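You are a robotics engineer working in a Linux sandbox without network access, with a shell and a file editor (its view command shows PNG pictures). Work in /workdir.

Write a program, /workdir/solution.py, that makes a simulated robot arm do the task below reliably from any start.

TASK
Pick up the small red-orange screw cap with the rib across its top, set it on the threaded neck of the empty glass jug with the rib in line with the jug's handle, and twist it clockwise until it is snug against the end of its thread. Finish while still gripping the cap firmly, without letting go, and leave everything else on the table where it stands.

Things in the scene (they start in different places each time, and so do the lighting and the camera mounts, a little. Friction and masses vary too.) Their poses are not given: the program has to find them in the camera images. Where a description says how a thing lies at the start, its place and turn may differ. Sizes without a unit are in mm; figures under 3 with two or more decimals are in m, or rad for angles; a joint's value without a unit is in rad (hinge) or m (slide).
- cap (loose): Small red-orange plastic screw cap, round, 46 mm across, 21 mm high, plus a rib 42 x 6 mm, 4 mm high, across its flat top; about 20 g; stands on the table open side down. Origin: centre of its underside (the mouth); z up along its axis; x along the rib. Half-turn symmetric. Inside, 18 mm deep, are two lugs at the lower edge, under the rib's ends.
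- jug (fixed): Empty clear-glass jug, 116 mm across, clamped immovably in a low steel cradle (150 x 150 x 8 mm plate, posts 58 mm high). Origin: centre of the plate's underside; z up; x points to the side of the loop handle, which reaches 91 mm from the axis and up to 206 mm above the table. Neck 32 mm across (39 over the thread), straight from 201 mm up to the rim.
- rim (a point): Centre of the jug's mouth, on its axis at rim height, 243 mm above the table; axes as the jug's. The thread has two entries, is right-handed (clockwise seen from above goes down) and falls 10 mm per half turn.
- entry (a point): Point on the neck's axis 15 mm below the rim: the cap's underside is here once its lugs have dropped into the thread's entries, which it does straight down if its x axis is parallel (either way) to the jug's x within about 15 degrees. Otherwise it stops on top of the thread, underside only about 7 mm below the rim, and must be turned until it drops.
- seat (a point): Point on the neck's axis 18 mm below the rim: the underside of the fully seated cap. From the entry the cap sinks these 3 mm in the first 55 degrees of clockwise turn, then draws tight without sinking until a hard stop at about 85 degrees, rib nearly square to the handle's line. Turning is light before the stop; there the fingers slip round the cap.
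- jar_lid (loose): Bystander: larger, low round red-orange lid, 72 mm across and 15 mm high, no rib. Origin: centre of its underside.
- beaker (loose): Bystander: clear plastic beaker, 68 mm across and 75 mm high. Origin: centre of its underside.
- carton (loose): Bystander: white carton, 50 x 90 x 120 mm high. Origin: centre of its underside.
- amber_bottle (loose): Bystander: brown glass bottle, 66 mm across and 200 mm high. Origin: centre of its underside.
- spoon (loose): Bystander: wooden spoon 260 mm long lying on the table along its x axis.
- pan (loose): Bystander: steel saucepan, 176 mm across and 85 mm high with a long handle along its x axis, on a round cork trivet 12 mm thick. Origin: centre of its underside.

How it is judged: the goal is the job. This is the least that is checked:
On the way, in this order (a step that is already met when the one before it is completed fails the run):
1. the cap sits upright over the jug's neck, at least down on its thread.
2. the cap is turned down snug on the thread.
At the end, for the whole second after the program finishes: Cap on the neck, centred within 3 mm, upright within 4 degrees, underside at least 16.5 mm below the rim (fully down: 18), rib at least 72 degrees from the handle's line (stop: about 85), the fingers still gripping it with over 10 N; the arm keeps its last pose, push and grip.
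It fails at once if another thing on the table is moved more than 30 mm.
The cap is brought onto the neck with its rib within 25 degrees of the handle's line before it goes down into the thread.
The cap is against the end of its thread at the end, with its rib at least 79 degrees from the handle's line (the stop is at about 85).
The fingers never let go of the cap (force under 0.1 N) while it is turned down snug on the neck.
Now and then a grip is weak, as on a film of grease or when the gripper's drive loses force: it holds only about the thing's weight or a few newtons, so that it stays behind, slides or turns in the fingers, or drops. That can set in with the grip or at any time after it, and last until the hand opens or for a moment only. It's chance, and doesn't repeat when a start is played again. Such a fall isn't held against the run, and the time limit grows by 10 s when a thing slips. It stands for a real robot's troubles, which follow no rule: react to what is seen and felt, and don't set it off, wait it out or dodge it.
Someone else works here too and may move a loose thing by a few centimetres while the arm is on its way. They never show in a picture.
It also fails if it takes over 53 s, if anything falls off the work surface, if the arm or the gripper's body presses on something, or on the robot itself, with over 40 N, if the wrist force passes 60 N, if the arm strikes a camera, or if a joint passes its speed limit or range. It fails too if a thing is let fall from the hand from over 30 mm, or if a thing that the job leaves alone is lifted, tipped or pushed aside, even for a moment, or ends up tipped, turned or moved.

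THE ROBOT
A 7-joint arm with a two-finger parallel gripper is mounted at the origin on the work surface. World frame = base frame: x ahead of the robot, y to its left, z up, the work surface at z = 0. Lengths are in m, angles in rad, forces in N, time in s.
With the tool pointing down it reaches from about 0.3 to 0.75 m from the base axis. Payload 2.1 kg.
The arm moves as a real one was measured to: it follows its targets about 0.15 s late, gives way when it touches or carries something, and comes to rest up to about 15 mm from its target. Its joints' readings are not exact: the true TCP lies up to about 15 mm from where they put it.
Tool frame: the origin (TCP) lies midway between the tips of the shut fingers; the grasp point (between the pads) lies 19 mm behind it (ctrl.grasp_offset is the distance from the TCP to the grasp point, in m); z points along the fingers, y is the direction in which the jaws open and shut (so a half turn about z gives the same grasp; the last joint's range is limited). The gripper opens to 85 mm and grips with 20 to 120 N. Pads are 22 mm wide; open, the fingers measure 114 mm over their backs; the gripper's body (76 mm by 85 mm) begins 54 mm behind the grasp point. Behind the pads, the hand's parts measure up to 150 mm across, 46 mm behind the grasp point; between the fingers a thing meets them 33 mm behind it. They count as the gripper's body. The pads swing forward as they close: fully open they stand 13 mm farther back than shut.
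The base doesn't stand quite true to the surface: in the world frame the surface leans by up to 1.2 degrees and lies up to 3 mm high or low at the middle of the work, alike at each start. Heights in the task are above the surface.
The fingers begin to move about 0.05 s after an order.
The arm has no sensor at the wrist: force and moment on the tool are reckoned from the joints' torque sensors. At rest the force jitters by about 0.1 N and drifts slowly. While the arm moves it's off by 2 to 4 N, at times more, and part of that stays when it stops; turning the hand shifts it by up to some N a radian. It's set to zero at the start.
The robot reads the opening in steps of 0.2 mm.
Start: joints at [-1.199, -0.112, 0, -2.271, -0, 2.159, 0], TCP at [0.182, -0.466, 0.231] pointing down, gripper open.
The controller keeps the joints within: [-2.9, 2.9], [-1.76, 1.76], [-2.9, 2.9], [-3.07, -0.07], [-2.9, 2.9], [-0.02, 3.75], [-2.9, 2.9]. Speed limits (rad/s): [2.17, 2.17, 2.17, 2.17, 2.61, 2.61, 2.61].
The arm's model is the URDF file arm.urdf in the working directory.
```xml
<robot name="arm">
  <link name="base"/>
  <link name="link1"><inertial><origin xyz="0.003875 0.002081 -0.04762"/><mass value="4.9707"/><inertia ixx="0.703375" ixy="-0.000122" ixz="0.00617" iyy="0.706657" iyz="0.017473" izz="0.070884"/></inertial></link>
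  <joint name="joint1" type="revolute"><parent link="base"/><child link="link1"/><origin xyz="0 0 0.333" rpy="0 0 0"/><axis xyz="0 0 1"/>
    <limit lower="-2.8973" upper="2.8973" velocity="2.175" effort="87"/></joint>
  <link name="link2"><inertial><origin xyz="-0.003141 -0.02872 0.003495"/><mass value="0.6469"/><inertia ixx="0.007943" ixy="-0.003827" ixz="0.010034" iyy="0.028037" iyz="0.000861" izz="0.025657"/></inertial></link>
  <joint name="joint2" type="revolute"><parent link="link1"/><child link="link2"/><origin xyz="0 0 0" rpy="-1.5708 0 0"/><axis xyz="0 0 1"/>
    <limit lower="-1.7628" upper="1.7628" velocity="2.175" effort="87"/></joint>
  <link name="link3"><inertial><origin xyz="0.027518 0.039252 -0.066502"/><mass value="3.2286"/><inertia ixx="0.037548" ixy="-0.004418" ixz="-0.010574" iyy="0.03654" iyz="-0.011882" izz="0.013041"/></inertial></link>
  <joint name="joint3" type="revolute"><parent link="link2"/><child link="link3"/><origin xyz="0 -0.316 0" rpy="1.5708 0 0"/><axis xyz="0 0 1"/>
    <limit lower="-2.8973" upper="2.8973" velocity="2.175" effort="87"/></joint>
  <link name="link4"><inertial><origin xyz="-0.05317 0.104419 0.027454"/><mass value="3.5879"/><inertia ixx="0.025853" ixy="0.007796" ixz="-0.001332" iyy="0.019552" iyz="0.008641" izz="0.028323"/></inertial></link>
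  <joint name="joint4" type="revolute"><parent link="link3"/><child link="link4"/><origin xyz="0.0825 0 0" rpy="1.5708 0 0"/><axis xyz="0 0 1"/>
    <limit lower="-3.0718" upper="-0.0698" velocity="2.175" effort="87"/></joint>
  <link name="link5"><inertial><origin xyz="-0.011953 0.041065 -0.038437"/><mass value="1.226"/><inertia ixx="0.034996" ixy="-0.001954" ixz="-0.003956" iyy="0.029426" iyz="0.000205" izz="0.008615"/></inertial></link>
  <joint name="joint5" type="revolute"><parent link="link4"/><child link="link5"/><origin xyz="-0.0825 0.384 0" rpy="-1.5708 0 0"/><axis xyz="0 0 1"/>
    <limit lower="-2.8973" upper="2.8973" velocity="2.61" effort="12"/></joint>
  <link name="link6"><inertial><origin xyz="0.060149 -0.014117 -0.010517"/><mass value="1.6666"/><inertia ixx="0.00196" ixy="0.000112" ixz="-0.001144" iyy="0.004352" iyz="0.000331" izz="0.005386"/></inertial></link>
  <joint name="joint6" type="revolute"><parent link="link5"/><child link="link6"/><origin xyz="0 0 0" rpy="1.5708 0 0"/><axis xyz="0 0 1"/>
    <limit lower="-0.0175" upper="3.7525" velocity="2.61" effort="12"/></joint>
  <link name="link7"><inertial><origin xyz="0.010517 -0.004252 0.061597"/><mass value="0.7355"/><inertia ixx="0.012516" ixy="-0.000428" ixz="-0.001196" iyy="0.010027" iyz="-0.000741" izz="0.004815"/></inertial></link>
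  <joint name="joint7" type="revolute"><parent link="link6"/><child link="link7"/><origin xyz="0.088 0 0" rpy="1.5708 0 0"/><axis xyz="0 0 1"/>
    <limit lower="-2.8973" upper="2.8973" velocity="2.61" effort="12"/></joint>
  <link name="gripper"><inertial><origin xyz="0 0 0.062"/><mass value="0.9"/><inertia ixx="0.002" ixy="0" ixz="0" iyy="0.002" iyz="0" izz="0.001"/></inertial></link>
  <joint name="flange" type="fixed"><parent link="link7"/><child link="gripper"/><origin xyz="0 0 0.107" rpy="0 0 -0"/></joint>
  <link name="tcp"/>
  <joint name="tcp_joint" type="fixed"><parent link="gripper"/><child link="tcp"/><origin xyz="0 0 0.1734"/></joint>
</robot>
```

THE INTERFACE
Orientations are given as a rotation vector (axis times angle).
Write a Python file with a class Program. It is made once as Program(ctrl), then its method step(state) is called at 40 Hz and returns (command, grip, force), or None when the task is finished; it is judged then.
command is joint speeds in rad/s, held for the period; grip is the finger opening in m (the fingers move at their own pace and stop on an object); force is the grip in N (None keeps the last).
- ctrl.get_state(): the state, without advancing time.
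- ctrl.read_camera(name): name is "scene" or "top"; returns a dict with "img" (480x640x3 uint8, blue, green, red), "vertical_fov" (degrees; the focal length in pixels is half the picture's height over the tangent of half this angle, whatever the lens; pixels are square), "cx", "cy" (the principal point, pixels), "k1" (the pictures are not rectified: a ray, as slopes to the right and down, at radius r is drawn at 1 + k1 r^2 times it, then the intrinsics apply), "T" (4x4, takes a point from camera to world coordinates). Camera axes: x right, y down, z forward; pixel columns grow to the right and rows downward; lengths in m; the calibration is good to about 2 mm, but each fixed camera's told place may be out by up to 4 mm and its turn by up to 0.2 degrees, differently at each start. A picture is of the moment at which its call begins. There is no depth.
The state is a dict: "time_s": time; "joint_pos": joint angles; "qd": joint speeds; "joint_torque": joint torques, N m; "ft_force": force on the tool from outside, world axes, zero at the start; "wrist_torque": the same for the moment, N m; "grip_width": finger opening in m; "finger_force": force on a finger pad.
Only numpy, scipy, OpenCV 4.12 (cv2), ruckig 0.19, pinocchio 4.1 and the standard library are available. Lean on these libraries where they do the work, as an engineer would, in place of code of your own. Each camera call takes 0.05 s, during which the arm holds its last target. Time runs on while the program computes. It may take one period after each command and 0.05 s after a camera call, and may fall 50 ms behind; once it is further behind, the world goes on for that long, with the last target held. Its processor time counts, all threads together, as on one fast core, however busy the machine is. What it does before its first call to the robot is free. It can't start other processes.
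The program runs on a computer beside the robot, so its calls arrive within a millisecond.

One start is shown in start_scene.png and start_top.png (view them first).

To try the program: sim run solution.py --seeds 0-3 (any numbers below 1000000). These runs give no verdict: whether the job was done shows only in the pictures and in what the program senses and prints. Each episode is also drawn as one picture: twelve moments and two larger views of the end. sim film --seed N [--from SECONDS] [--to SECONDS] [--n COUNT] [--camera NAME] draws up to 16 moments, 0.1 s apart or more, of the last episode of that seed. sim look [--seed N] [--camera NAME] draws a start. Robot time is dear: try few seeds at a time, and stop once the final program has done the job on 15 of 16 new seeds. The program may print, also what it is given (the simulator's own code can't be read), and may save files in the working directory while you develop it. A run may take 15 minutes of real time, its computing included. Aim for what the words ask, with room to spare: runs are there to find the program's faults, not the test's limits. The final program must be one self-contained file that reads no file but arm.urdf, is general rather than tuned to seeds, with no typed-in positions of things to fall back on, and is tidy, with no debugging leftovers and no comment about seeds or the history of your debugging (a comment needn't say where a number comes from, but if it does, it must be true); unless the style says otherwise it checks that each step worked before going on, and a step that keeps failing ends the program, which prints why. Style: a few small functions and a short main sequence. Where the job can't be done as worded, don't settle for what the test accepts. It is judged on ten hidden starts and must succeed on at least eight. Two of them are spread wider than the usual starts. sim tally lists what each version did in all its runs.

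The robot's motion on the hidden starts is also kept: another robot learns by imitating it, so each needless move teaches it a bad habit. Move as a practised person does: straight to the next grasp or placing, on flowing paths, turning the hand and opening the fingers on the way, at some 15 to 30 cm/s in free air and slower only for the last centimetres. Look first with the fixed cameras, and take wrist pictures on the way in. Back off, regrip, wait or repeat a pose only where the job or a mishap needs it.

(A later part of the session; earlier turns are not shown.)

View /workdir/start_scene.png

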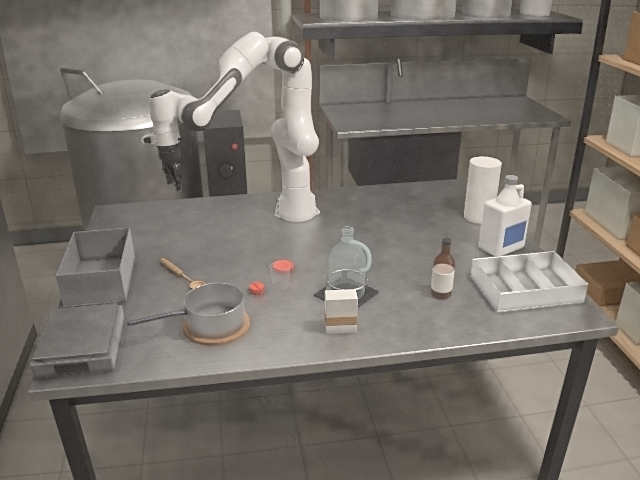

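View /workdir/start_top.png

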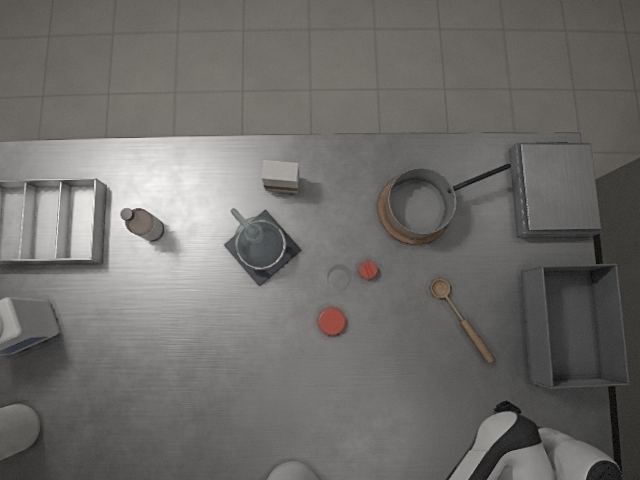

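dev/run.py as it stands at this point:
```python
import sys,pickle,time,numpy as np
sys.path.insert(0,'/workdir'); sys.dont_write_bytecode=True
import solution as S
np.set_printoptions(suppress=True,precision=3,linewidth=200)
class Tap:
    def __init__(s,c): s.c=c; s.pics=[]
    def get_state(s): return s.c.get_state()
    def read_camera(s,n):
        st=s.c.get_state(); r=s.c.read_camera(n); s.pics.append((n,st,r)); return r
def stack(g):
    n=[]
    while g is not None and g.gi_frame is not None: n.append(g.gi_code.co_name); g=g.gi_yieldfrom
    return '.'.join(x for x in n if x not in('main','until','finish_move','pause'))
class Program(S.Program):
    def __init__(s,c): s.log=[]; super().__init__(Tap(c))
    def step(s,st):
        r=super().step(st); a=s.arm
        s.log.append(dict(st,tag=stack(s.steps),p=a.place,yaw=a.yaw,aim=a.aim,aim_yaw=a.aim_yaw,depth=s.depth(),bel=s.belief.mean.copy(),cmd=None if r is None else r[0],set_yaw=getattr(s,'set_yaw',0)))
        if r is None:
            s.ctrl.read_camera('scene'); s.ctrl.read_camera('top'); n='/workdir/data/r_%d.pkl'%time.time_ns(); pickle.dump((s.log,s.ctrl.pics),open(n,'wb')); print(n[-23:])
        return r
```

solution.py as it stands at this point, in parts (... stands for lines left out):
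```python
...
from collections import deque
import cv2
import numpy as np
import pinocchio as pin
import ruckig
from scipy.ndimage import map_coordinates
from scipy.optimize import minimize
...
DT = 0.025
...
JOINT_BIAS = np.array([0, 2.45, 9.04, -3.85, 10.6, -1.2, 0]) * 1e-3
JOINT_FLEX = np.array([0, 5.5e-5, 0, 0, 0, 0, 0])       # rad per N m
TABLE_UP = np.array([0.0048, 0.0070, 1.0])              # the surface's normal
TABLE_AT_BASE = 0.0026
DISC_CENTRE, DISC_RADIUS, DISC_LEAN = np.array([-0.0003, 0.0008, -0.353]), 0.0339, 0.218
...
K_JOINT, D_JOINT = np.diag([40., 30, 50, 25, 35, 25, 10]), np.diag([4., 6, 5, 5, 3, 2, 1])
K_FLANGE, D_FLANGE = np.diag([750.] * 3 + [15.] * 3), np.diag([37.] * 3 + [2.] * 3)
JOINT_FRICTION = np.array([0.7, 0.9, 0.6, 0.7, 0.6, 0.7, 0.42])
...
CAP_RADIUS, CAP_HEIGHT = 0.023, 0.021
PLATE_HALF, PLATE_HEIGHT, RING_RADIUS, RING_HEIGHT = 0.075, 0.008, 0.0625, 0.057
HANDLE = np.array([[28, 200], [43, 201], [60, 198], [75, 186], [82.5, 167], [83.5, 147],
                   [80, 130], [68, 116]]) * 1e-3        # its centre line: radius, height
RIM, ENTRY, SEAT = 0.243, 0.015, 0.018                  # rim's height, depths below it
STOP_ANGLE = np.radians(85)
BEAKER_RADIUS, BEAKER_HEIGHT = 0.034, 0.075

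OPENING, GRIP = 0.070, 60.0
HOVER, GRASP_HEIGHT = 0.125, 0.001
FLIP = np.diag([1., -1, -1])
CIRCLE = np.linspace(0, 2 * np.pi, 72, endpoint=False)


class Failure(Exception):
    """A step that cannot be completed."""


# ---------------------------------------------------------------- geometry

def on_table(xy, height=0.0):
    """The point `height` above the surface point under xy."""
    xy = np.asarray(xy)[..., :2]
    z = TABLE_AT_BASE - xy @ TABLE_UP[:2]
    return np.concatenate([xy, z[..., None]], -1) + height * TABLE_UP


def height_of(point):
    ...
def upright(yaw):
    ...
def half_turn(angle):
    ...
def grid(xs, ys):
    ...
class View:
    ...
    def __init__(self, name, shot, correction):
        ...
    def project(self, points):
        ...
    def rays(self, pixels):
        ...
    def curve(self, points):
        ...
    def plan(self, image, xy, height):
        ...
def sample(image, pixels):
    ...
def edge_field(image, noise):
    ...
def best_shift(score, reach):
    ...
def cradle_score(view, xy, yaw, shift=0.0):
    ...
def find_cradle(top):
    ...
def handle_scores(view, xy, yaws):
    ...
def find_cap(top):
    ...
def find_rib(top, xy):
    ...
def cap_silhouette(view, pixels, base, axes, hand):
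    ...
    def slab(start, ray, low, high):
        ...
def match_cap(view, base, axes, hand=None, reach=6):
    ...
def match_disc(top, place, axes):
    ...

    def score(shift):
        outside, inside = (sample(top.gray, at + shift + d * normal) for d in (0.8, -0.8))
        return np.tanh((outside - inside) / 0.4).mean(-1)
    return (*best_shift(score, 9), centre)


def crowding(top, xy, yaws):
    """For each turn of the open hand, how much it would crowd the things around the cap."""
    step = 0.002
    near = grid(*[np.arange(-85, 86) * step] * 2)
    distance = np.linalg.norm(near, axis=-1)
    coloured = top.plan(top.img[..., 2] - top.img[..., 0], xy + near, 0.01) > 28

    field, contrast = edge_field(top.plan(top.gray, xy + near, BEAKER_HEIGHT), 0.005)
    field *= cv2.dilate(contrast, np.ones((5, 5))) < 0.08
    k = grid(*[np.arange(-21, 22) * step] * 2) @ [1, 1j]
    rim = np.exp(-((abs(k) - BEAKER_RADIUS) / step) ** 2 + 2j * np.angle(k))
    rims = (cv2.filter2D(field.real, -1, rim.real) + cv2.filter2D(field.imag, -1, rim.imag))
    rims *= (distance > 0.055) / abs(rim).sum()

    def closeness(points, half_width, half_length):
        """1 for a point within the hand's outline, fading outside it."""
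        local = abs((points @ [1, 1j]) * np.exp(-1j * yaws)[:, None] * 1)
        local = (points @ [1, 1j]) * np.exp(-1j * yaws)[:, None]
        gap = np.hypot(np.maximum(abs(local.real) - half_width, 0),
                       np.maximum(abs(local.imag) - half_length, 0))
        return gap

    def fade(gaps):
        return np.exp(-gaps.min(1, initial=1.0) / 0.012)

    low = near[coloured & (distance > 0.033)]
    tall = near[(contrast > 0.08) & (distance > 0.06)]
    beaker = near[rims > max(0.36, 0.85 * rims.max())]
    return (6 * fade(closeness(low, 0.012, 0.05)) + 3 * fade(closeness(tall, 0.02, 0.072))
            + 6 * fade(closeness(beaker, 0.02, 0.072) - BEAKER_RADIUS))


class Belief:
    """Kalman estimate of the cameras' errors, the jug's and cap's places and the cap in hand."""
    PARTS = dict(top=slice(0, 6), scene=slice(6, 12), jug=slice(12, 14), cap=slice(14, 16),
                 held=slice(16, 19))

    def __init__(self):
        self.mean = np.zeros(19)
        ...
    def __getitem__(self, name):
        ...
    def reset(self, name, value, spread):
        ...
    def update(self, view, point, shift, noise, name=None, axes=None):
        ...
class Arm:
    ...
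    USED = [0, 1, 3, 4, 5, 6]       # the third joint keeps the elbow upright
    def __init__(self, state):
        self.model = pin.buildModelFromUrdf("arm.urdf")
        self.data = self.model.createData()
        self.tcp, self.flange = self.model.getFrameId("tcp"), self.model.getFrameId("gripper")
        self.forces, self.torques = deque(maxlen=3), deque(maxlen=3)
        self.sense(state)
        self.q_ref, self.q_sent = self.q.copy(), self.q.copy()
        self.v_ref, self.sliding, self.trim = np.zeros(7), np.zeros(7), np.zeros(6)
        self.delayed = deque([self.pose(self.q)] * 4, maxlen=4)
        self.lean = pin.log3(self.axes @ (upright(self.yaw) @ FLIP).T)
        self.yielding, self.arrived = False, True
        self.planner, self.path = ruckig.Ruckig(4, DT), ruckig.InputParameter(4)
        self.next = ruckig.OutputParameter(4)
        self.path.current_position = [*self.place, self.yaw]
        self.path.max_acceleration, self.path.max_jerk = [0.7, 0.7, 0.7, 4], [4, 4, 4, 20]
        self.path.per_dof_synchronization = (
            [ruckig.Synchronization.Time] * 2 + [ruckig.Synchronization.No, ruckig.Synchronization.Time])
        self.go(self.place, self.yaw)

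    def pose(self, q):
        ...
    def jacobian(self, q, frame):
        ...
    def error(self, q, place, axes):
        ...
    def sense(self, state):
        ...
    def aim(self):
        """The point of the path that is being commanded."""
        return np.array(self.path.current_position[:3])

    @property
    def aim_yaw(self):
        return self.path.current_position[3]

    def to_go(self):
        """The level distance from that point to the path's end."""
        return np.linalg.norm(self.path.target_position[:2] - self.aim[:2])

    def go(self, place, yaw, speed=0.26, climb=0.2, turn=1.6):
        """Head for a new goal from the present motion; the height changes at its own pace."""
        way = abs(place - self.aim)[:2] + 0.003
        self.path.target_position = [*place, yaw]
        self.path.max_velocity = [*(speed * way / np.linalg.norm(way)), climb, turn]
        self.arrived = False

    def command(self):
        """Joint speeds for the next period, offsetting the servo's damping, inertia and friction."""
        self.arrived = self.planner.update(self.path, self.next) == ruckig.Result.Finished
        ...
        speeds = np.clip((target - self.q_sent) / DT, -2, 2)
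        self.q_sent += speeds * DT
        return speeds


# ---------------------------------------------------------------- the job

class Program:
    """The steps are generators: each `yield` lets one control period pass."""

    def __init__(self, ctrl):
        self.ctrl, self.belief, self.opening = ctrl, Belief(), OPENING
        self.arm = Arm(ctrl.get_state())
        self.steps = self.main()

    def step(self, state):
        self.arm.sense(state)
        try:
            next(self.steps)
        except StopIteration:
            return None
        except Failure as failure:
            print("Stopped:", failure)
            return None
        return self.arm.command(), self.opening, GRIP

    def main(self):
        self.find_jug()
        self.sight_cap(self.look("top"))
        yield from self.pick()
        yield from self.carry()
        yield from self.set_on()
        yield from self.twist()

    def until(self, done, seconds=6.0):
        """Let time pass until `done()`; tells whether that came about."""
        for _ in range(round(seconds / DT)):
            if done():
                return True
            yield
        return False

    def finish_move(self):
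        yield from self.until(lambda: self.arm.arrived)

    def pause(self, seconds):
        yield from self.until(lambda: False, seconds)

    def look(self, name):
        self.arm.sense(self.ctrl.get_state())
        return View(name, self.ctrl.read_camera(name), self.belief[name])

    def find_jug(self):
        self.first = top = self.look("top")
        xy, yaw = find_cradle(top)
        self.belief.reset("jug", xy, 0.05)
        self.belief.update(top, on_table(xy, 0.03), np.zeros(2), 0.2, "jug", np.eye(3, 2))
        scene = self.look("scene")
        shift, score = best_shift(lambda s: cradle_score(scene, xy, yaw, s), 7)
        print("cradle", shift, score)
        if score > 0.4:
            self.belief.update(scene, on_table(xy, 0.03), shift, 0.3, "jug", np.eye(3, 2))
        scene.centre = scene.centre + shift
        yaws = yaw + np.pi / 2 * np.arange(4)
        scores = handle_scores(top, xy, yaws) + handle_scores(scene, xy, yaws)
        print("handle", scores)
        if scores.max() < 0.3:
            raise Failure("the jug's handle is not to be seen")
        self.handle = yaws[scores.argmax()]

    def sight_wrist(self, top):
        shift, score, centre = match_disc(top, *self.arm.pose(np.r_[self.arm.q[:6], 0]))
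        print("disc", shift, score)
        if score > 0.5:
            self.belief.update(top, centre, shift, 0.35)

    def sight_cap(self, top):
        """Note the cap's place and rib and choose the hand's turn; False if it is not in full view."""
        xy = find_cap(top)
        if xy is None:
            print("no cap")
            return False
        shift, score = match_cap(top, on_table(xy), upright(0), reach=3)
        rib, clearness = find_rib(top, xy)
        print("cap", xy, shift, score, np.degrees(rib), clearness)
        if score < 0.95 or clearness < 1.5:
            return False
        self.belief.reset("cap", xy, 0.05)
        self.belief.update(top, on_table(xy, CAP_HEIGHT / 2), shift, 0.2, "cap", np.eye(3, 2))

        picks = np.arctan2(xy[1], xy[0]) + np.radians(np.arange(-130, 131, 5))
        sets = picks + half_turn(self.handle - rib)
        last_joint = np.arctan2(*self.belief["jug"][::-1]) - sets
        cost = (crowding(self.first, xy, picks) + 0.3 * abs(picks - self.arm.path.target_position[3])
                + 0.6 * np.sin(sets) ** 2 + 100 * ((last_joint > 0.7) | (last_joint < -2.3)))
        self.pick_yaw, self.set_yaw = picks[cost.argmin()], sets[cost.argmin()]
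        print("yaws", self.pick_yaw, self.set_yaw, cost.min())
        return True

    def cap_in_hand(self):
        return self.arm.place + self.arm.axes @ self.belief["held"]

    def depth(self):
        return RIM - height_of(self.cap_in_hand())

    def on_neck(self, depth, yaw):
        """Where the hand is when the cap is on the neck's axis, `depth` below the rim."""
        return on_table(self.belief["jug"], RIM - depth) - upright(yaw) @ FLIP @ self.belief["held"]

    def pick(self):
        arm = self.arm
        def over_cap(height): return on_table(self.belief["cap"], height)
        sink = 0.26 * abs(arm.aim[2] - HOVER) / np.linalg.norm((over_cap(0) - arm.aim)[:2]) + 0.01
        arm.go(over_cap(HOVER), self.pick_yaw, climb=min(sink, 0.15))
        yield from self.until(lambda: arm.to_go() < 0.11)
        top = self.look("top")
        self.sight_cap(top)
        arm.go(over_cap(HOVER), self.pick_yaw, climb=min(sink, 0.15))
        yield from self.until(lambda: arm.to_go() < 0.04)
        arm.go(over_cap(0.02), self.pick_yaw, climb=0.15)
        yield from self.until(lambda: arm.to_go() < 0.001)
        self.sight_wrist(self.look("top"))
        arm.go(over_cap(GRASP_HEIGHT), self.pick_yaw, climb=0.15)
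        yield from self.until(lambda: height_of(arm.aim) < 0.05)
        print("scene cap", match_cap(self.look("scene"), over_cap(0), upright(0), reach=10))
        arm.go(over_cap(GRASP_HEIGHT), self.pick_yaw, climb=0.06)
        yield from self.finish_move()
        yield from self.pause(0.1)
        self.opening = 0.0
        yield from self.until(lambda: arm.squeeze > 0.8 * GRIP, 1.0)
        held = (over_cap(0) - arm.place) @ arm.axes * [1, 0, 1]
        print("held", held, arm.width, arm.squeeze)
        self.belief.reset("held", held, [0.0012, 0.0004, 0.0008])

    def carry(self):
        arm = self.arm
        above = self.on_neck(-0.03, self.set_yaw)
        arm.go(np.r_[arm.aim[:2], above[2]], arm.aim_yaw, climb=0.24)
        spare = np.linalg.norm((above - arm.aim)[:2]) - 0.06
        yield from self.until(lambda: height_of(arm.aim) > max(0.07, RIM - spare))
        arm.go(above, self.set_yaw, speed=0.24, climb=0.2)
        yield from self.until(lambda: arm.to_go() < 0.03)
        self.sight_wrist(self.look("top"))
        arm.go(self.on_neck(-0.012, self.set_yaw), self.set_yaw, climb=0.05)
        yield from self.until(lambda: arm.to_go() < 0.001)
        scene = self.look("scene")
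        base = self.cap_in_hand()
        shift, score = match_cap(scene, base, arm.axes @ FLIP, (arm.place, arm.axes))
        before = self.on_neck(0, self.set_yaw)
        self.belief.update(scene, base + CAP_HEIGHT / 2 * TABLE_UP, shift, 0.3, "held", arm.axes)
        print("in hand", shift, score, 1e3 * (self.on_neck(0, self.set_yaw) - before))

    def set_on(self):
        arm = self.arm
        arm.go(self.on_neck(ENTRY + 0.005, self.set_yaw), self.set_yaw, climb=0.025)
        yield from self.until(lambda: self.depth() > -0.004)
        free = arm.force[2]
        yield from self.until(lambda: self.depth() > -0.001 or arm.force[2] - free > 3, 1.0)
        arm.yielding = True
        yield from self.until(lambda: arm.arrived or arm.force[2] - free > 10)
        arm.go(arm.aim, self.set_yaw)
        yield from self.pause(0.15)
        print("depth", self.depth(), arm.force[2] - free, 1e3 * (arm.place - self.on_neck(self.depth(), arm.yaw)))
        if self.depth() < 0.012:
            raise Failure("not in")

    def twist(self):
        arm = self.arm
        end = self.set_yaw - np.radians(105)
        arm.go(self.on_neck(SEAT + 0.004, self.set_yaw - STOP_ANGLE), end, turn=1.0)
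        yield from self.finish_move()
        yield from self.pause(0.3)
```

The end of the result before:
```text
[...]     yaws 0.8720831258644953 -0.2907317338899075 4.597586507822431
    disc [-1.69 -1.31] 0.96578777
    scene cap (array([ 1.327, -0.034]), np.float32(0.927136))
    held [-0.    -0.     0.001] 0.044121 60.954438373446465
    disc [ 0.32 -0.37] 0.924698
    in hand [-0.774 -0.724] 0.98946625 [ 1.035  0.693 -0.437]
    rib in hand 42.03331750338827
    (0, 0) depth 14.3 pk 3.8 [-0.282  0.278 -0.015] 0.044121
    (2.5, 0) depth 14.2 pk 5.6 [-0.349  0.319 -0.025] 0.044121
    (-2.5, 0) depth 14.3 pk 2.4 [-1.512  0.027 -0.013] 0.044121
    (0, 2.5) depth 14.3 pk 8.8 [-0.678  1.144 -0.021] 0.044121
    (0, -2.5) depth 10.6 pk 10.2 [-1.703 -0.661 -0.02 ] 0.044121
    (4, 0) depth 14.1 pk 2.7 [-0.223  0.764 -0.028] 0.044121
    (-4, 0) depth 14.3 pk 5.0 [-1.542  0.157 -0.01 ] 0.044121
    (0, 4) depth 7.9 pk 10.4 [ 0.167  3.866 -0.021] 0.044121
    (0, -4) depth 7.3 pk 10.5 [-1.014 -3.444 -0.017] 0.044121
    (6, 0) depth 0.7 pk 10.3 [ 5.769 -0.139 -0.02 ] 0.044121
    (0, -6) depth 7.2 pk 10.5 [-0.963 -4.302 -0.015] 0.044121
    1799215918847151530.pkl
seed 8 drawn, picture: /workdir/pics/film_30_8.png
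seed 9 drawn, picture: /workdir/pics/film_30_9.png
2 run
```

```bash
cd /workdir; python3 - <<'E'
s=open('solution.py').read()
a=s.index('def crowding('); b=s.index('class Belief')
s=s[:a]+'''def find_neighbours(top, xy):
    """Points (x + iy) around the cap: on low coloured things, on tall things, at a beaker's axis."""
    step = 0.002
    near = grid(*[np.arange(-95, 96) * step] * 2)
    distance = np.linalg.norm(near, axis=-1)
    coloured = top.plan(top.img[..., 2] - top.img[..., 0], xy + near, 0.01) > 28
    field, contrast = edge_field(top.plan(top.gray, xy + near, BEAKER_HEIGHT), 0.005)
    field *= cv2.dilate(contrast, np.ones((5, 5))) < 0.08       # clear plastic has faint edges
    k = grid(*[np.arange(-21, 22) * step] * 2) @ [1, 1j]
    rim = np.exp(-((abs(k) - BEAKER_RADIUS) / step) ** 2 + 2j * np.angle(k))
    rims = cv2.filter2D(field.real, -1, rim.real) + cv2.filter2D(field.imag, -1, rim.imag)
    rims *= (distance > 0.055) / abs(rim).sum()
    masks = (coloured & (distance > 0.035), (contrast > 0.1) & (distance > 0.06),
             rims > max(0.36, 0.85 * rims.max()))
    return [(xy + near[mask]) @ [1, 1j] for mask in masks]


def crowding(neighbours, xy, yaws):
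    """For each turn of the open hand over xy, a cost for coming close to the neighbours."""
    def closeness(points, half_width, half_span, radius=0.0):
        local = np.outer(np.exp(-1j * yaws), points - xy @ [1, 1j])
        gaps = np.hypot(np.maximum(abs(local.real) - half_width, 0),
                        np.maximum(abs(local.imag) - half_span, 0))
        return np.exp((radius - gaps.min(1, initial=1.0)) / 0.01)

    low, tall, beaker = neighbours
    return (8 * closeness(low, 0.012, 0.05) + 3 * closeness(tall, 0.02, 0.072)
            + 8 * closeness(beaker, 0.02, 0.072, BEAKER_RADIUS))


'''+s[b:]
s=s.replace('''class Failure(Exception):
    """A step that cannot be completed."""
''','''class Failure(Exception):
    """The job cannot be completed."""


class Mishap(Exception):
    """The cap has to be picked up anew."""
''')
s=s.replace('''OPENING, GRIP = 0.070, 60.0
HOVER, GRASP_HEIGHT = 0.125, 0.001
''','''OPENING, GRIP, FIRM = 0.070, 60.0, 25.0                 # m; the grip asked for and the least accepted
HOVER, GRASP_HEIGHT = 0.125, 0.001                      # of the TCP above the surface
PRESS, PRESS_FORCE = 0.005, 9.0                         # the arm gives about 1 mm per N
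IN_THREAD, ON_NECK = 0.012, 0.004                       # least depths of the cap
STOP_TORQUE, LAST_JOINT_RANGE = 0.7, 2.75
ATTEMPTS = 4
''')
s=s.replace('''    def to_go(self):
        """The level distance from that point to the path's end."""
        return np.linalg.norm(self.path.target_position[:2] - self.aim[:2])
''','''    def to_go(self, ahead=0.0):
        """The level distance from that point to the path's end, `ahead` seconds from now."""
        place = self.next.trajectory.at_time(self.next.time + ahead)[0]
        return np.linalg.norm(np.subtract(self.path.target_position, place)[:2])

    def holding(self):
        return abs(self.width - 2 * CAP_RADIUS) < 0.007
''')
s=s.replace('''        self.arrived = False

    def command''','''        self.arrived = False

    def rise(self, z):
        self.go(np.r_[self.aim[:2], z], self.aim_yaw, climb=0.24)

    def command''')
s=s[:s.index('class Program')]+'''class Program:
    """The steps are generators: each `yield` lets one control period pass."""

    def __init__(self, ctrl):
        self.ctrl, self.belief, self.opening = ctrl, Belief(), OPENING
        self.arm = Arm(ctrl.get_state())
        self.lookout = self.arm.place[:2]       # from here the arm hides nothing
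        self.neighbours = None
        self.steps = self.main()

    def step(self, state):
        self.arm.sense(state)
        try:
            next(self.steps)
        except StopIteration:
            return None
        except Failure as failure:
            print("Stopped:", failure)
            return None
        return self.arm.command(), self.opening, GRIP

    def main(self):
        self.sight_jug()
        for _ in range(ATTEMPTS):
            try:
                yield from self.seek_cap()
                yield from self.reach()
                yield from self.pick()
                yield from self.carry()
                yield from self.set_on()
                yield from self.screw_down()
                return
            except Mishap as mishap:
                print("Mishap:", mishap)
                yield from self.clear_hand()
        raise Failure("the cap could not be set on the neck")

    # -- waiting

    def until(self, done, seconds=8.0):
        """Let time pass until `done()`; tells whether that came about."""
        for _ in range(round(seconds / DT)):
            yield
            if done():
                return True
        return False

    def carry_until(self, done, seconds=8.0):
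        """The same, with the cap in hand."""
        yield from self.until(lambda: done() or not self.arm.holding(), seconds)
        if not self.arm.holding():
            raise Mishap("the cap slipped out of the fingers")

    def finish_move(self):
        yield from self.until(lambda: self.arm.arrived)

    def pause(self, seconds):
        yield from self.until(lambda: False, seconds)

    # -- looking

    def look(self, name):
        self.arm.sense(self.ctrl.get_state())
        return View(name, self.ctrl.read_camera(name), self.belief[name])

    def sight_jug(self):
        top = self.look("top")
        xy, yaw = find_cradle(top)
        self.belief.reset("jug", xy, 0.05)
        self.belief.update(top, on_table(xy, 0.03), np.zeros(2), 0.2, "jug", np.eye(3, 2))
        scene = self.look("scene")
        shift, score = best_shift(lambda s: cradle_score(scene, xy, yaw, s), 7)
        print("cradle", shift, score) #DEV
        if score > 0.4:
            self.belief.update(scene, on_table(xy, 0.03), shift, 0.3, "jug", np.eye(3, 2))
            scene.centre = scene.centre + shift
        yaws = yaw + np.pi / 2 * np.arange(4)
        scores = handle_scores(top, xy, yaws) + handle_scores(scene, xy, yaws)
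        print("handle", scores) #DEV
        if scores.max() < 0.3:
            raise Failure("the jug's handle is not to be seen")
        self.handle = yaws[scores.argmax()]

    def sight_wrist(self, top):
        shift, score, centre = match_disc(top, *self.arm.pose(np.r_[self.arm.q[:6], 0]))
        print("disc", shift, score) #DEV
        if score > 0.7:
            self.belief.update(top, centre, shift, 0.35)

    def sight_cap(self, top):
        """Note where the cap lies and plan the grasp; False unless it is upright and in full view."""
        xy = find_cap(top)
        if xy is None:
            print("no cap") #DEV
            return False
        shift, score = match_cap(top, on_table(xy), upright(0), reach=3)
        rib, clearness = find_rib(top, xy)
        print("cap", xy, shift, score, np.degrees(rib), clearness) #DEV
        if score < 0.96 or clearness < 2:
            return False
        moved = np.linalg.norm(xy - self.belief["cap"])
        if moved > 0.003 or abs(half_turn(rib - self.rib)) > 0.1:
            self.belief.reset("cap", xy, 0.05)
            self.belief.update(top, on_table(xy, CAP_HEIGHT / 2), shift, 0.2, "cap", np.eye(3, 2))
            if moved > 0.06:
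                self.neighbours = find_neighbours(top, xy)
            self.rib, self.cap_pixel = rib, None
            self.plan_grasp()
        return True

    def cap_in_scene(self):
        """Where the scene camera shows the cap on the table, or as much of it as it sees."""
        scene, base = self.look("scene"), on_table(self.belief["cap"])
        return scene.project(base) + match_cap(scene, base, upright(0))[0]

    def check_hold(self):
        """Refine how the cap sits in the hand; note if it has slid."""
        arm, scene, base = self.arm, self.look("scene"), self.cap_in_hand()
        shift, score = match_cap(scene, base, arm.axes @ FLIP, (arm.place, arm.axes), reach=8)
        print("in hand", shift, score) #DEV
        if score < 0.6:
            raise Mishap("the cap sits askew in the fingers")
        if np.linalg.norm(shift) > 2:
            self.slid = True
            self.belief.reset("held", self.belief["held"], [0.002, 0.0004, 0.02])
        self.belief.update(scene, base + CAP_HEIGHT / 2 * TABLE_UP, shift, 0.4, "held", arm.axes)

    # -- places

    def cap_in_hand(self):
        return self.arm.place + self.arm.axes @ self.belief["held"]

    def depth(self):
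        """Of the held cap's underside below the rim."""
        return RIM - height_of(self.cap_in_hand())

    def on_neck(self, depth, turned=0.0):
        """The hand's place and yaw with the cap on the neck's axis, `turned` clockwise."""
        yaw = self.set_yaw - turned
        base = on_table(self.belief["jug"], RIM - depth)
        return base - upright(yaw) @ FLIP @ self.belief["held"], yaw

    def over_cap(self, height):
        return on_table(self.belief["cap"], height), self.pick_yaw

    def plan_grasp(self):
        """Choose the hand's turns at cap and jug: clear of things, little turning, cap in view."""
        cap, jug = self.belief["cap"], self.belief["jug"]
        if np.linalg.norm(cap - jug) < 0.12 or not 0.28 < np.linalg.norm(cap) < 0.77:
            raise Failure("the cap lies where the hand cannot get at it")
        joint_at_cap = np.radians(np.arange(-130, 131, 5))
        picks = np.arctan2(cap[1], cap[0]) - joint_at_cap
        sets = picks + half_turn(self.handle - self.rib) + np.pi * np.c_[[-1, 0, 1]]
        joint_at_jug = np.arctan2(jug[1], jug[0]) - sets
        cost = (crowding(self.neighbours, cap, picks) + 0.8 * np.sin(sets) ** 2
                + 0.5 * abs(joint_at_cap - self.arm.q[6]) + 0.25 * abs(joint_at_jug - joint_at_cap)
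                + 1e6 * ((joint_at_jug > 0.6) | (joint_at_jug < -2.3)))
        row, column = np.unravel_index(cost.argmin(), cost.shape)
        self.pick_yaw, self.set_yaw = picks[column], sets[row, column]
        print("yaws", self.pick_yaw, self.set_yaw, cost.min(), crowding(self.neighbours, cap, picks)[column]) #DEV

    # -- the steps

    def seek_cap(self):
        """Look for the cap; while it is hidden, draw the arm aside."""
        arm = self.arm
        for _ in range(16):
            if self.sight_cap(self.look("top")):
                self.cap_pixel = self.cap_in_scene()
                return
            arm.go(np.r_[self.lookout, arm.path.target_position[2]], arm.aim_yaw)
            yield from self.pause(0.3)
        raise Failure("the cap is not to be seen standing on the table")

    def head_for_cap(self):
        """Sink to hovering height on the way, unless the way leads past the jug."""
        arm = self.arm
        goal, yaw = self.over_cap(HOVER)
        way = np.linspace(arm.aim[:2], goal[:2], 20)
        if np.linalg.norm(way - self.belief["jug"], axis=1).min() < 0.15:
            goal[2] = max(goal[2], arm.aim[2])
        seconds = np.linalg.norm(way[-1] - way[0]) / 0.26 + 0.1
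        arm.go(goal, yaw, climb=np.clip(abs(goal[2] - arm.aim[2]) / seconds, 0.03, 0.15))

    def reach(self):
        """Bring the open fingers round the cap, following it if it is moved."""
        arm = self.arm
        self.head_for_cap()
        for distance in (0.12, 0.055):
            yield from self.until(lambda: arm.to_go() < distance)
            top = self.look("top")
            self.sight_cap(top)
            self.sight_wrist(top)
            self.head_for_cap()
            if self.cap_pixel is None:
                self.cap_pixel = self.cap_in_scene()
        yield from self.until(lambda: arm.to_go(0.35) < 0.003)
        arm.go(*self.over_cap(GRASP_HEIGHT), climb=0.16)
        yield from self.until(lambda: height_of(arm.aim) < 0.085)
        d = self.cap_in_scene() - self.cap_pixel; print("scene moved", d) #DEV
        if np.linalg.norm(d) > 1.5:
            raise Mishap("the cap was moved")
        free = arm.force[2]
        yield from self.until(lambda: height_of(arm.aim) < 0.04)
        arm.go(*self.over_cap(GRASP_HEIGHT), climb=0.06)
        yield from self.until(lambda: arm.arrived or arm.force[2] - free > 10)
        if not arm.arrived:
            raise Mishap("the fingers came down on something")

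    def close_on(self, base):
        """Grip the cap whose underside is at `base`; open and close again if the grip is weak."""
        arm = self.arm
        for _ in range(ATTEMPTS):
            self.opening = 0.0
            yield from self.until(lambda: arm.squeeze > 0.8 * GRIP, 0.8)
            if not arm.holding():
                raise Mishap("the fingers missed the cap")
            if arm.squeeze > FIRM:
                held = (base - arm.place) @ arm.axes * [1, 0, 1]
                self.belief.reset("held", held, [0.0012, 0.0004, 0.0008])
                self.slid = False
                return
            yield from self.release()
        raise Failure("the gripper does not hold")

    def release(self):
        self.opening = OPENING
        yield from self.until(lambda: self.arm.width > OPENING - 0.004, 1.0)

    def pick(self):
        self.regripped = False
        yield from self.close_on(on_table(self.belief["cap"]))

    def carry(self):
        """Lift the cap and swing it over the neck, turning its rib into the handle's line."""
        arm = self.arm
        above, yaw = self.on_neck(-0.03)
        arm.rise(above[2])
        run_up = np.linalg.norm((above - arm.aim)[:2]) - 0.08
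        yield from self.carry_until(lambda: height_of(arm.aim) > max(0.07, RIM - 0.8 * run_up))
        arm.go(above, yaw, speed=0.24, climb=0.2)
        yield from self.carry_until(lambda: arm.to_go() < 0.03)
        self.sight_wrist(self.look("top"))
        arm.go(*self.on_neck(-0.004), climb=0.035)
        yield from self.carry_until(lambda: arm.to_go() < 0.002)
        self.check_hold()
        arm.go(*self.on_neck(-0.004), climb=0.03)
        yield from self.carry_until(
            lambda: self.depth() > -0.012
            and np.linalg.norm((self.on_neck(0)[0] - arm.place)[:2]) < 0.0015, 1.5)

    def press(self):
        """Lower the cap along the neck until it rests on something."""
        arm = self.arm
        free = arm.force[2]
        arm.go(*self.on_neck(ENTRY + PRESS), climb=0.03)
        yield from self.carry_until(lambda: self.depth() > -0.001)
        arm.yielding = True
        yield from self.carry_until(lambda: arm.arrived or arm.force[2] - free > PRESS_FORCE)
        arm.go(arm.aim, arm.aim_yaw)
        self.check_hold()
        print("depth", self.depth(), arm.force[2] - free, 1e3 * (arm.place - self.on_neck(self.depth())[0])) #DEV

    def wiggle(self):
        """Work the resting cap round in widening circles, rocking it, until it sinks."""
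        arm = self.arm
        start = self.depth()
        for i in range(14):
            place, yaw = self.on_neck(start + PRESS, 0.15 * np.sin(0.8 * i))
            radius = 0.002 + (0.0002 if start > ON_NECK else 0.0005) * i
            arm.go(place + radius * np.array([np.cos(1.3 * i), np.sin(1.3 * i), 0]), yaw)
            yield from self.carry_until(lambda: arm.arrived or self.depth() > start + 0.003)
            if self.depth() > start + 0.003:
                self.centre_on_neck()
                return
        raise Mishap("the cap does not drop into the thread")

    def centre_on_neck(self):
        """The neck is inside the cap, which tells better than the cameras where it is."""
        self.belief.reset("jug", self.cap_in_hand()[:2] - (RIM - self.depth()) * TABLE_UP[:2], 0.001)

    def regrip(self):
        """Take a fresh grip on the cap while it sits, not yet snug, on the neck."""
        yield from self.release()
        scene, entry = self.look("scene"), on_table(self.belief["jug"], RIM - ENTRY)
        shift, score = match_cap(scene, entry, upright(0))
        down = scene.project(entry - 0.001 * TABLE_UP) - scene.project(entry)
        depth = ENTRY + 0.001 * shift @ down / (down @ down)
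        print("regrip", shift, score, depth) #DEV
        if score < 0.6:
            raise Mishap("the cap fell off the neck")
        depth = ENTRY if depth > 0.011 else ENTRY / 2
        self.belief.reset("held", [0, 0, GRASP_HEIGHT], 0.001)
        self.arm.yielding, self.regripped = False, True
        self.arm.go(*self.on_neck(depth), climb=0.05)
        yield from self.finish_move()
        yield from self.pause(0.15)
        self.arm.yielding = True
        yield from self.close_on(on_table(self.belief["jug"], RIM - depth))

    def set_on(self):
        """Get the cap down into the thread's entries, firmly held."""
        for _ in range(ATTEMPTS + 2):
            yield from self.press()
            if self.slid or self.arm.squeeze < FIRM:
                if self.depth() < ON_NECK:
                    raise Mishap("the cap slid in the fingers")
                yield from self.regrip()
            elif self.depth() > IN_THREAD:
                self.centre_on_neck()
                return
            else:
                yield from self.wiggle()
        raise Mishap("the cap does not stay in the thread")

    def twist(self):
        """Turn clockwise, slowly near the thread's end; tells whether a hard stop was felt."""
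        arm = self.arm
        torques = deque([arm.torque], maxlen=40)

        def turned():
            return self.set_yaw - arm.aim_yaw

        def stopped():
            torques.append(arm.torque)
            return arm.torque - np.median(torques) > STOP_TORQUE or arm.squeeze < FIRM

        limit = min(np.pi, turned() + LAST_JOINT_RANGE - arm.q[6])
        place = self.on_neck(SEAT + PRESS, STOP_ANGLE)[0]
        for angle, rate in ((STOP_ANGLE - 0.3, 1.0), (STOP_ANGLE + 0.2, 0.22), (limit, 0.6)):
            arm.go(place, self.set_yaw - limit, speed=0.004, climb=0.004, turn=rate)
            yield from self.until(lambda: stopped() or turned() > angle or arm.arrived)
            if stopped():
                break
        felt = stopped() and arm.squeeze > FIRM
        print("twist", felt, np.degrees(self.set_yaw - arm.yaw), self.depth(), arm.squeeze) #DEV
        arm.go(place, arm.yaw - 0.035, speed=0.004, climb=0.004)
        yield from self.pause(0.35)
        return felt

    def screw_down(self):
        """Twist until the cap is snug; if the fingers slip, turn back and grip afresh."""
        arm = self.arm
        for _ in range(ATTEMPTS):
            felt = yield from self.twist()
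            turned = self.set_yaw - arm.yaw
            far_enough = turned > STOP_ANGLE - 0.15 and self.depth() > ENTRY + 0.001
            if felt and arm.squeeze > FIRM and (far_enough or self.regripped):
                print(f"Snug after a turn of {np.degrees(turned):.0f} degrees.")
                return
            print("Mishap: no firm stop at the thread's end")
            arm.go(*self.on_neck(ENTRY + 0.002, max(turned - 1.0, 0)), climb=0.01, turn=1.0)
            yield from self.finish_move()
            yield from self.regrip()
            yield from self.set_on()
        raise Failure("the cap does not come snug")

    def clear_hand(self):
        """After a mishap: stand the cap back on the table if it is still held, and rise."""
        arm = self.arm
        if self.opening == 0 and arm.holding():
            arm.rise(self.on_neck(-0.04)[0][2])
            yield from self.until(lambda: self.depth() < -0.015)
            arm.yielding = False
            table, yaw = self.over_cap(-0.002)
            table -= upright(yaw) @ FLIP @ self.belief["held"]
            arm.go(np.r_[table[:2], arm.path.target_position[2]], yaw)
            yield from self.until(lambda: arm.to_go() < 0.04)
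            arm.go(table, yaw)
            yield from self.until(lambda: arm.aim[2] < table[2] + 0.06)
            arm.go(table, yaw, climb=0.04)
            free = arm.force[2]
            yield from self.until(lambda: arm.arrived or arm.force[2] - free > PRESS_FORCE)
        near_jug = np.linalg.norm(arm.aim[:2] - self.belief["jug"]) < 0.15
        clear = max(RIM + 0.04 if near_jug else HOVER, arm.aim[2])
        if arm.holding():
            arm.go(arm.aim, arm.aim_yaw)
            yield from self.release()
        self.opening, arm.yielding = OPENING, False
        arm.rise(clear)
        yield from self.until(lambda: arm.place[2] > clear - 0.02)
'''
open('solution.py','w').write(s)
E
sim run dev/run.py --seeds 0,2,4,5,10,11 2>&1 | grep -v drawn
```

```text
seed 0: ran (12.63 s, 0.13 s of it while the program computed)
  peaks (forces smoothed over 0.04 s; joint_speed as a share of its limit): {'wrist_N': 8.99, 'joint_speed': 0.38}
  printed:
    cradle [ 0.62 -1.12] 0.8204206
    handle [-0.195 -0.302 -0.207  1.174]
    cap [ 0.417 -0.231] [-0.189  0.035] 0.97864497 162.0 14.667817
    yaws 0.018715919073475584 -0.4332804482750008 0.7865950139711131 0.12981635980227835
    cap [ 0.417 -0.231] [-0.326  0.058] 0.9767924 162.0 10.067516
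    disc [-0.5   0.81] 0.97644573
    cap [ 0.418 -0.232] [-0.317  0.014] 0.9792071 164.0 14.071959
    disc [ 0.06 -0.19] 0.9792531
    scene moved [0.025 0.037]
    disc [-0.25 -1.12] 0.9790978
    in hand [-0.809 -1.291] 0.9848226
    in hand [-0.342 -0.931] 0.9895811
    depth 0.015464291312759948 4.323509596932748 [-0.465  0.047 -0.012]
    twist True 90.42309468270993 0.018497131293181007 61.10591487027705
    Snug after a turn of 91 degrees.
    1799216094303471916.pkl
seed 2: ran (16.43 s, 0.18 s of it while the program computed)
  peaks (forces smoothed over 0.04 s; joint_speed as a share of its limit): {'wrist_N': 13.08, 'joint_speed': 0.38}; upsets: ['cap was moved 19 mm at 1.5 s']
  printed:
    cradle [ 0.62 -1.44] 0.962313
    handle [-0.606 -0.559 -0.577  1.365]
    cap [ 0.476 -0.336] [-0.343 -0.136] 0.983975 28.0 13.276828
    yaws -1.398371629193924 0.6121643673724289 2.6112125199358616 1.6278068558425922
    cap [ 0.475 -0.336] [-0.263 -0.154] 0.984992 28.0 7.70949
    disc [-0.25  0.37] 0.9602658
    cap [ 0.493 -0.345] [-0.308 -0.224] 0.9847974 28.0 5.410892
    yaws -1.5690605023564017 0.44147549420995125 5.669437368188251 5.030011975796755
    disc [-0.06 -0.12] 0.97866315
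    scene moved [-0.005  0.025]
    disc [-0.13 -1.25] 0.92643166
    in hand [ 0.016 -0.861] 0.98241603
    in hand [ 0.142 -0.785] 0.9833136
    depth 0.0075113549610977826 10.370335618139428 [ 2.1    0.023 -0.025]
    in hand [ 0.17  -0.161] 0.98198795
    depth 0.014016609495328708 5.281156607858475 [-1.038 -0.047 -0.012]
    twist True 89.67524143891698 0.01711218788999394 60.66505450755358
    Snug after a turn of 90 degrees.
    1799216103684072733.pkl
seed 4: ran (13.5 s, 0.12 s of it while the program computed)
  peaks (forces smoothed over 0.04 s; joint_speed as a share of its limit): {'wrist_N': 8.43, 'joint_speed': 0.38}
  printed:
    cradle [ 0.19 -1.81] 1.174984
    handle [-0.133 -0.374 -0.229  1.222]
    cap [ 0.476 -0.093] [0.121 0.381] 0.965036 62.0 5.1150055
    yaws -1.0662709449311318 0.3255646062553481 0.7141253104858469 0.0017137855913445007
    cap [ 0.476 -0.093] [0.105 0.347] 0.96153134 66.0 5.451323
    disc [-1.   1.5] 0.96437985
    cap [ 0.479 -0.096] [-0.308  0.521] 0.96015984 66.0 5.3008933
    disc [0.12 0.12] 0.9556717
    scene moved [ 0.001 -0.134]
    disc [1.62 0.13] 0.9768844
    in hand [ 0.262 -0.8  ] 0.9714613
    in hand [ 0.075 -0.406] 0.9628
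    depth 0.013919883592327126 5.315994023419582 [ 0.564  0.637 -0.022]
    twist True 91.0396009344307 0.017043900244575555 61.194553839450236
    Snug after a turn of 92 degrees.
    1799216093783735758.pkl
seed 5: ran (14.93 s, 0.13 s of it while the program computed)
  peaks (forces smoothed over 0.04 s; joint_speed as a share of its limit): {'wrist_N': 9.07, 'joint_speed': 0.39}
  printed:
    cradle [-1.25 -0.31] 1.280379
    handle [ 0.12  -0.337 -0.348  1.433]
    cap [ 0.358 -0.33 ] [-0.236  0.257] 0.97515893 116.00000000000001 9.699865
    yaws -0.7449787967950554 0.0313907467742629 0.12056569729495048 0.03933341450027057
    cap [ 0.357 -0.33 ] [-0.251  0.194] 0.97336817 116.00000000000001 10.849086
    disc [-0.69  0.5 ] 0.97716206
    cap [ 0.358 -0.331] [-0.304  0.192] 0.9733253 116.00000000000001 12.483852
    disc [0.38 0.  ] 0.9802935
    scene moved [-0.037  0.027]
    disc [ 1.44 -0.37] 0.95030373
    in hand [-0.409 -0.797] 0.9674361
    in hand [-0.106 -0.4  ] 0.9708762
    depth 0.014032885189149441 7.099634619156582 [-0.073  0.445 -0.016]
    twist False 42.99738012986786 0.016832299254631367 24.91873075487092
    Mishap: no firm stop at the thread's end
    regrip [-0.186 -0.691] 0.97769576 0.012610392753296375
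    in hand [-0.038  0.37 ] 0.9611716
    depth 0.0154225676786027 3.238293962031956 [ 0.354  0.248 -0.012]
    twist True 18.94831802170152 0.015406566677744704 61.182908825576305
    Snug after a turn of 32 degrees.
    1799216104019638025.pkl
seed 10: ran (15.57 s, 0.3 s of it while the program computed)
  peaks (forces smoothed over 0.04 s; joint_speed as a share of its limit): {'wrist_N': 12.4, 'joint_speed': 0.45}
  printed:
    cradle [1.69 0.87] 0.9954132
    handle [-0.171 -0.307 -0.218  1.17 ]
    cap [ 0.348 -0.294] [-0.285  0.083] 0.97589755 94.0 18.200655
    yaws -0.6998077934325954 0.23831773209489315 0.08588885025708831 0.02083828307071958
    cap [ 0.349 -0.294] [-0.36   0.177] 0.97721523 92.0 19.690693
    disc [-1.94  0.44] 0.9655726
    cap [ 0.349 -0.297] [-0.344  0.186] 0.9758088 94.0 16.666185
    disc [-0.06  0.  ] 0.96636474
    scene moved [0.048 0.105]
    disc [0.37 0.06] 0.9362267
    in hand [ 0.16 -0.66] 0.97232306
    in hand [-0.185 -0.515] 0.9701297
    depth 0.006187266825163407 9.769654120766578 [ 1.091  0.403 -0.018]
    in hand [ 0.168 -0.968] 0.98001343
    depth 0.015826026854397462 5.959272003201743 [-0.49  -1.068 -0.004]
    twist False 0.23400485412338068 0.015803040739813395 61.631654317050675
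    Mishap: no firm stop at the thread's end
    regrip [0.358 0.112] 0.98117256 0.01529613137535391
    in hand [0.228 0.491] 0.97453594
    depth 0.015589258225589708 1.8694598182740547 [ 0.511 -0.583 -0.01 ]
    twist True 23.18138526872589 0.01556948838576705 62.637509778141975
    Snug after a turn of 37 degrees.
    1799216140923241673.pkl
seed 11: ran (13.38 s, 0.21 s of it while the program computed)
  peaks (forces smoothed over 0.04 s; joint_speed as a share of its limit): {'wrist_N': 7.74, 'joint_speed': 0.38}
  printed:
    cradle [-2.37  0.13] 1.1070927
    handle [-0.611 -0.248 -0.275  1.471]
    cap [ 0.555 -0.125] [0.013 0.415] 0.9811193 58.00000000000001 4.180093
    yaws -1.0070405726041567 0.3665697858530932 0.6827995148430128 0.011940299953705963
    cap [ 0.555 -0.124] [0.183 0.448] 0.98312336 59.99999999999999 8.780967
    disc [1.31 3.13] 0.8173516
    cap [ 0.562 -0.123] [0.012 0.611] 0.98045677 58.00000000000001 5.755553
    disc [0.31 0.5 ] 0.879977
    scene moved [-0.006 -0.298]
    disc [ 1.57 -1.44] 0.7743971
    in hand [ 0.531 -0.962] 0.97940975
    in hand [-0.043 -0.455] 0.9837291
    depth 0.014055705541665658 6.707935547778876 [ 0.112 -0.424 -0.014]
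    twist True 90.50462221126963 0.017178804084880234 60.48610523343086
    Snug after a turn of 91 degrees.
    1799216126906553896.pkl
6 run
```

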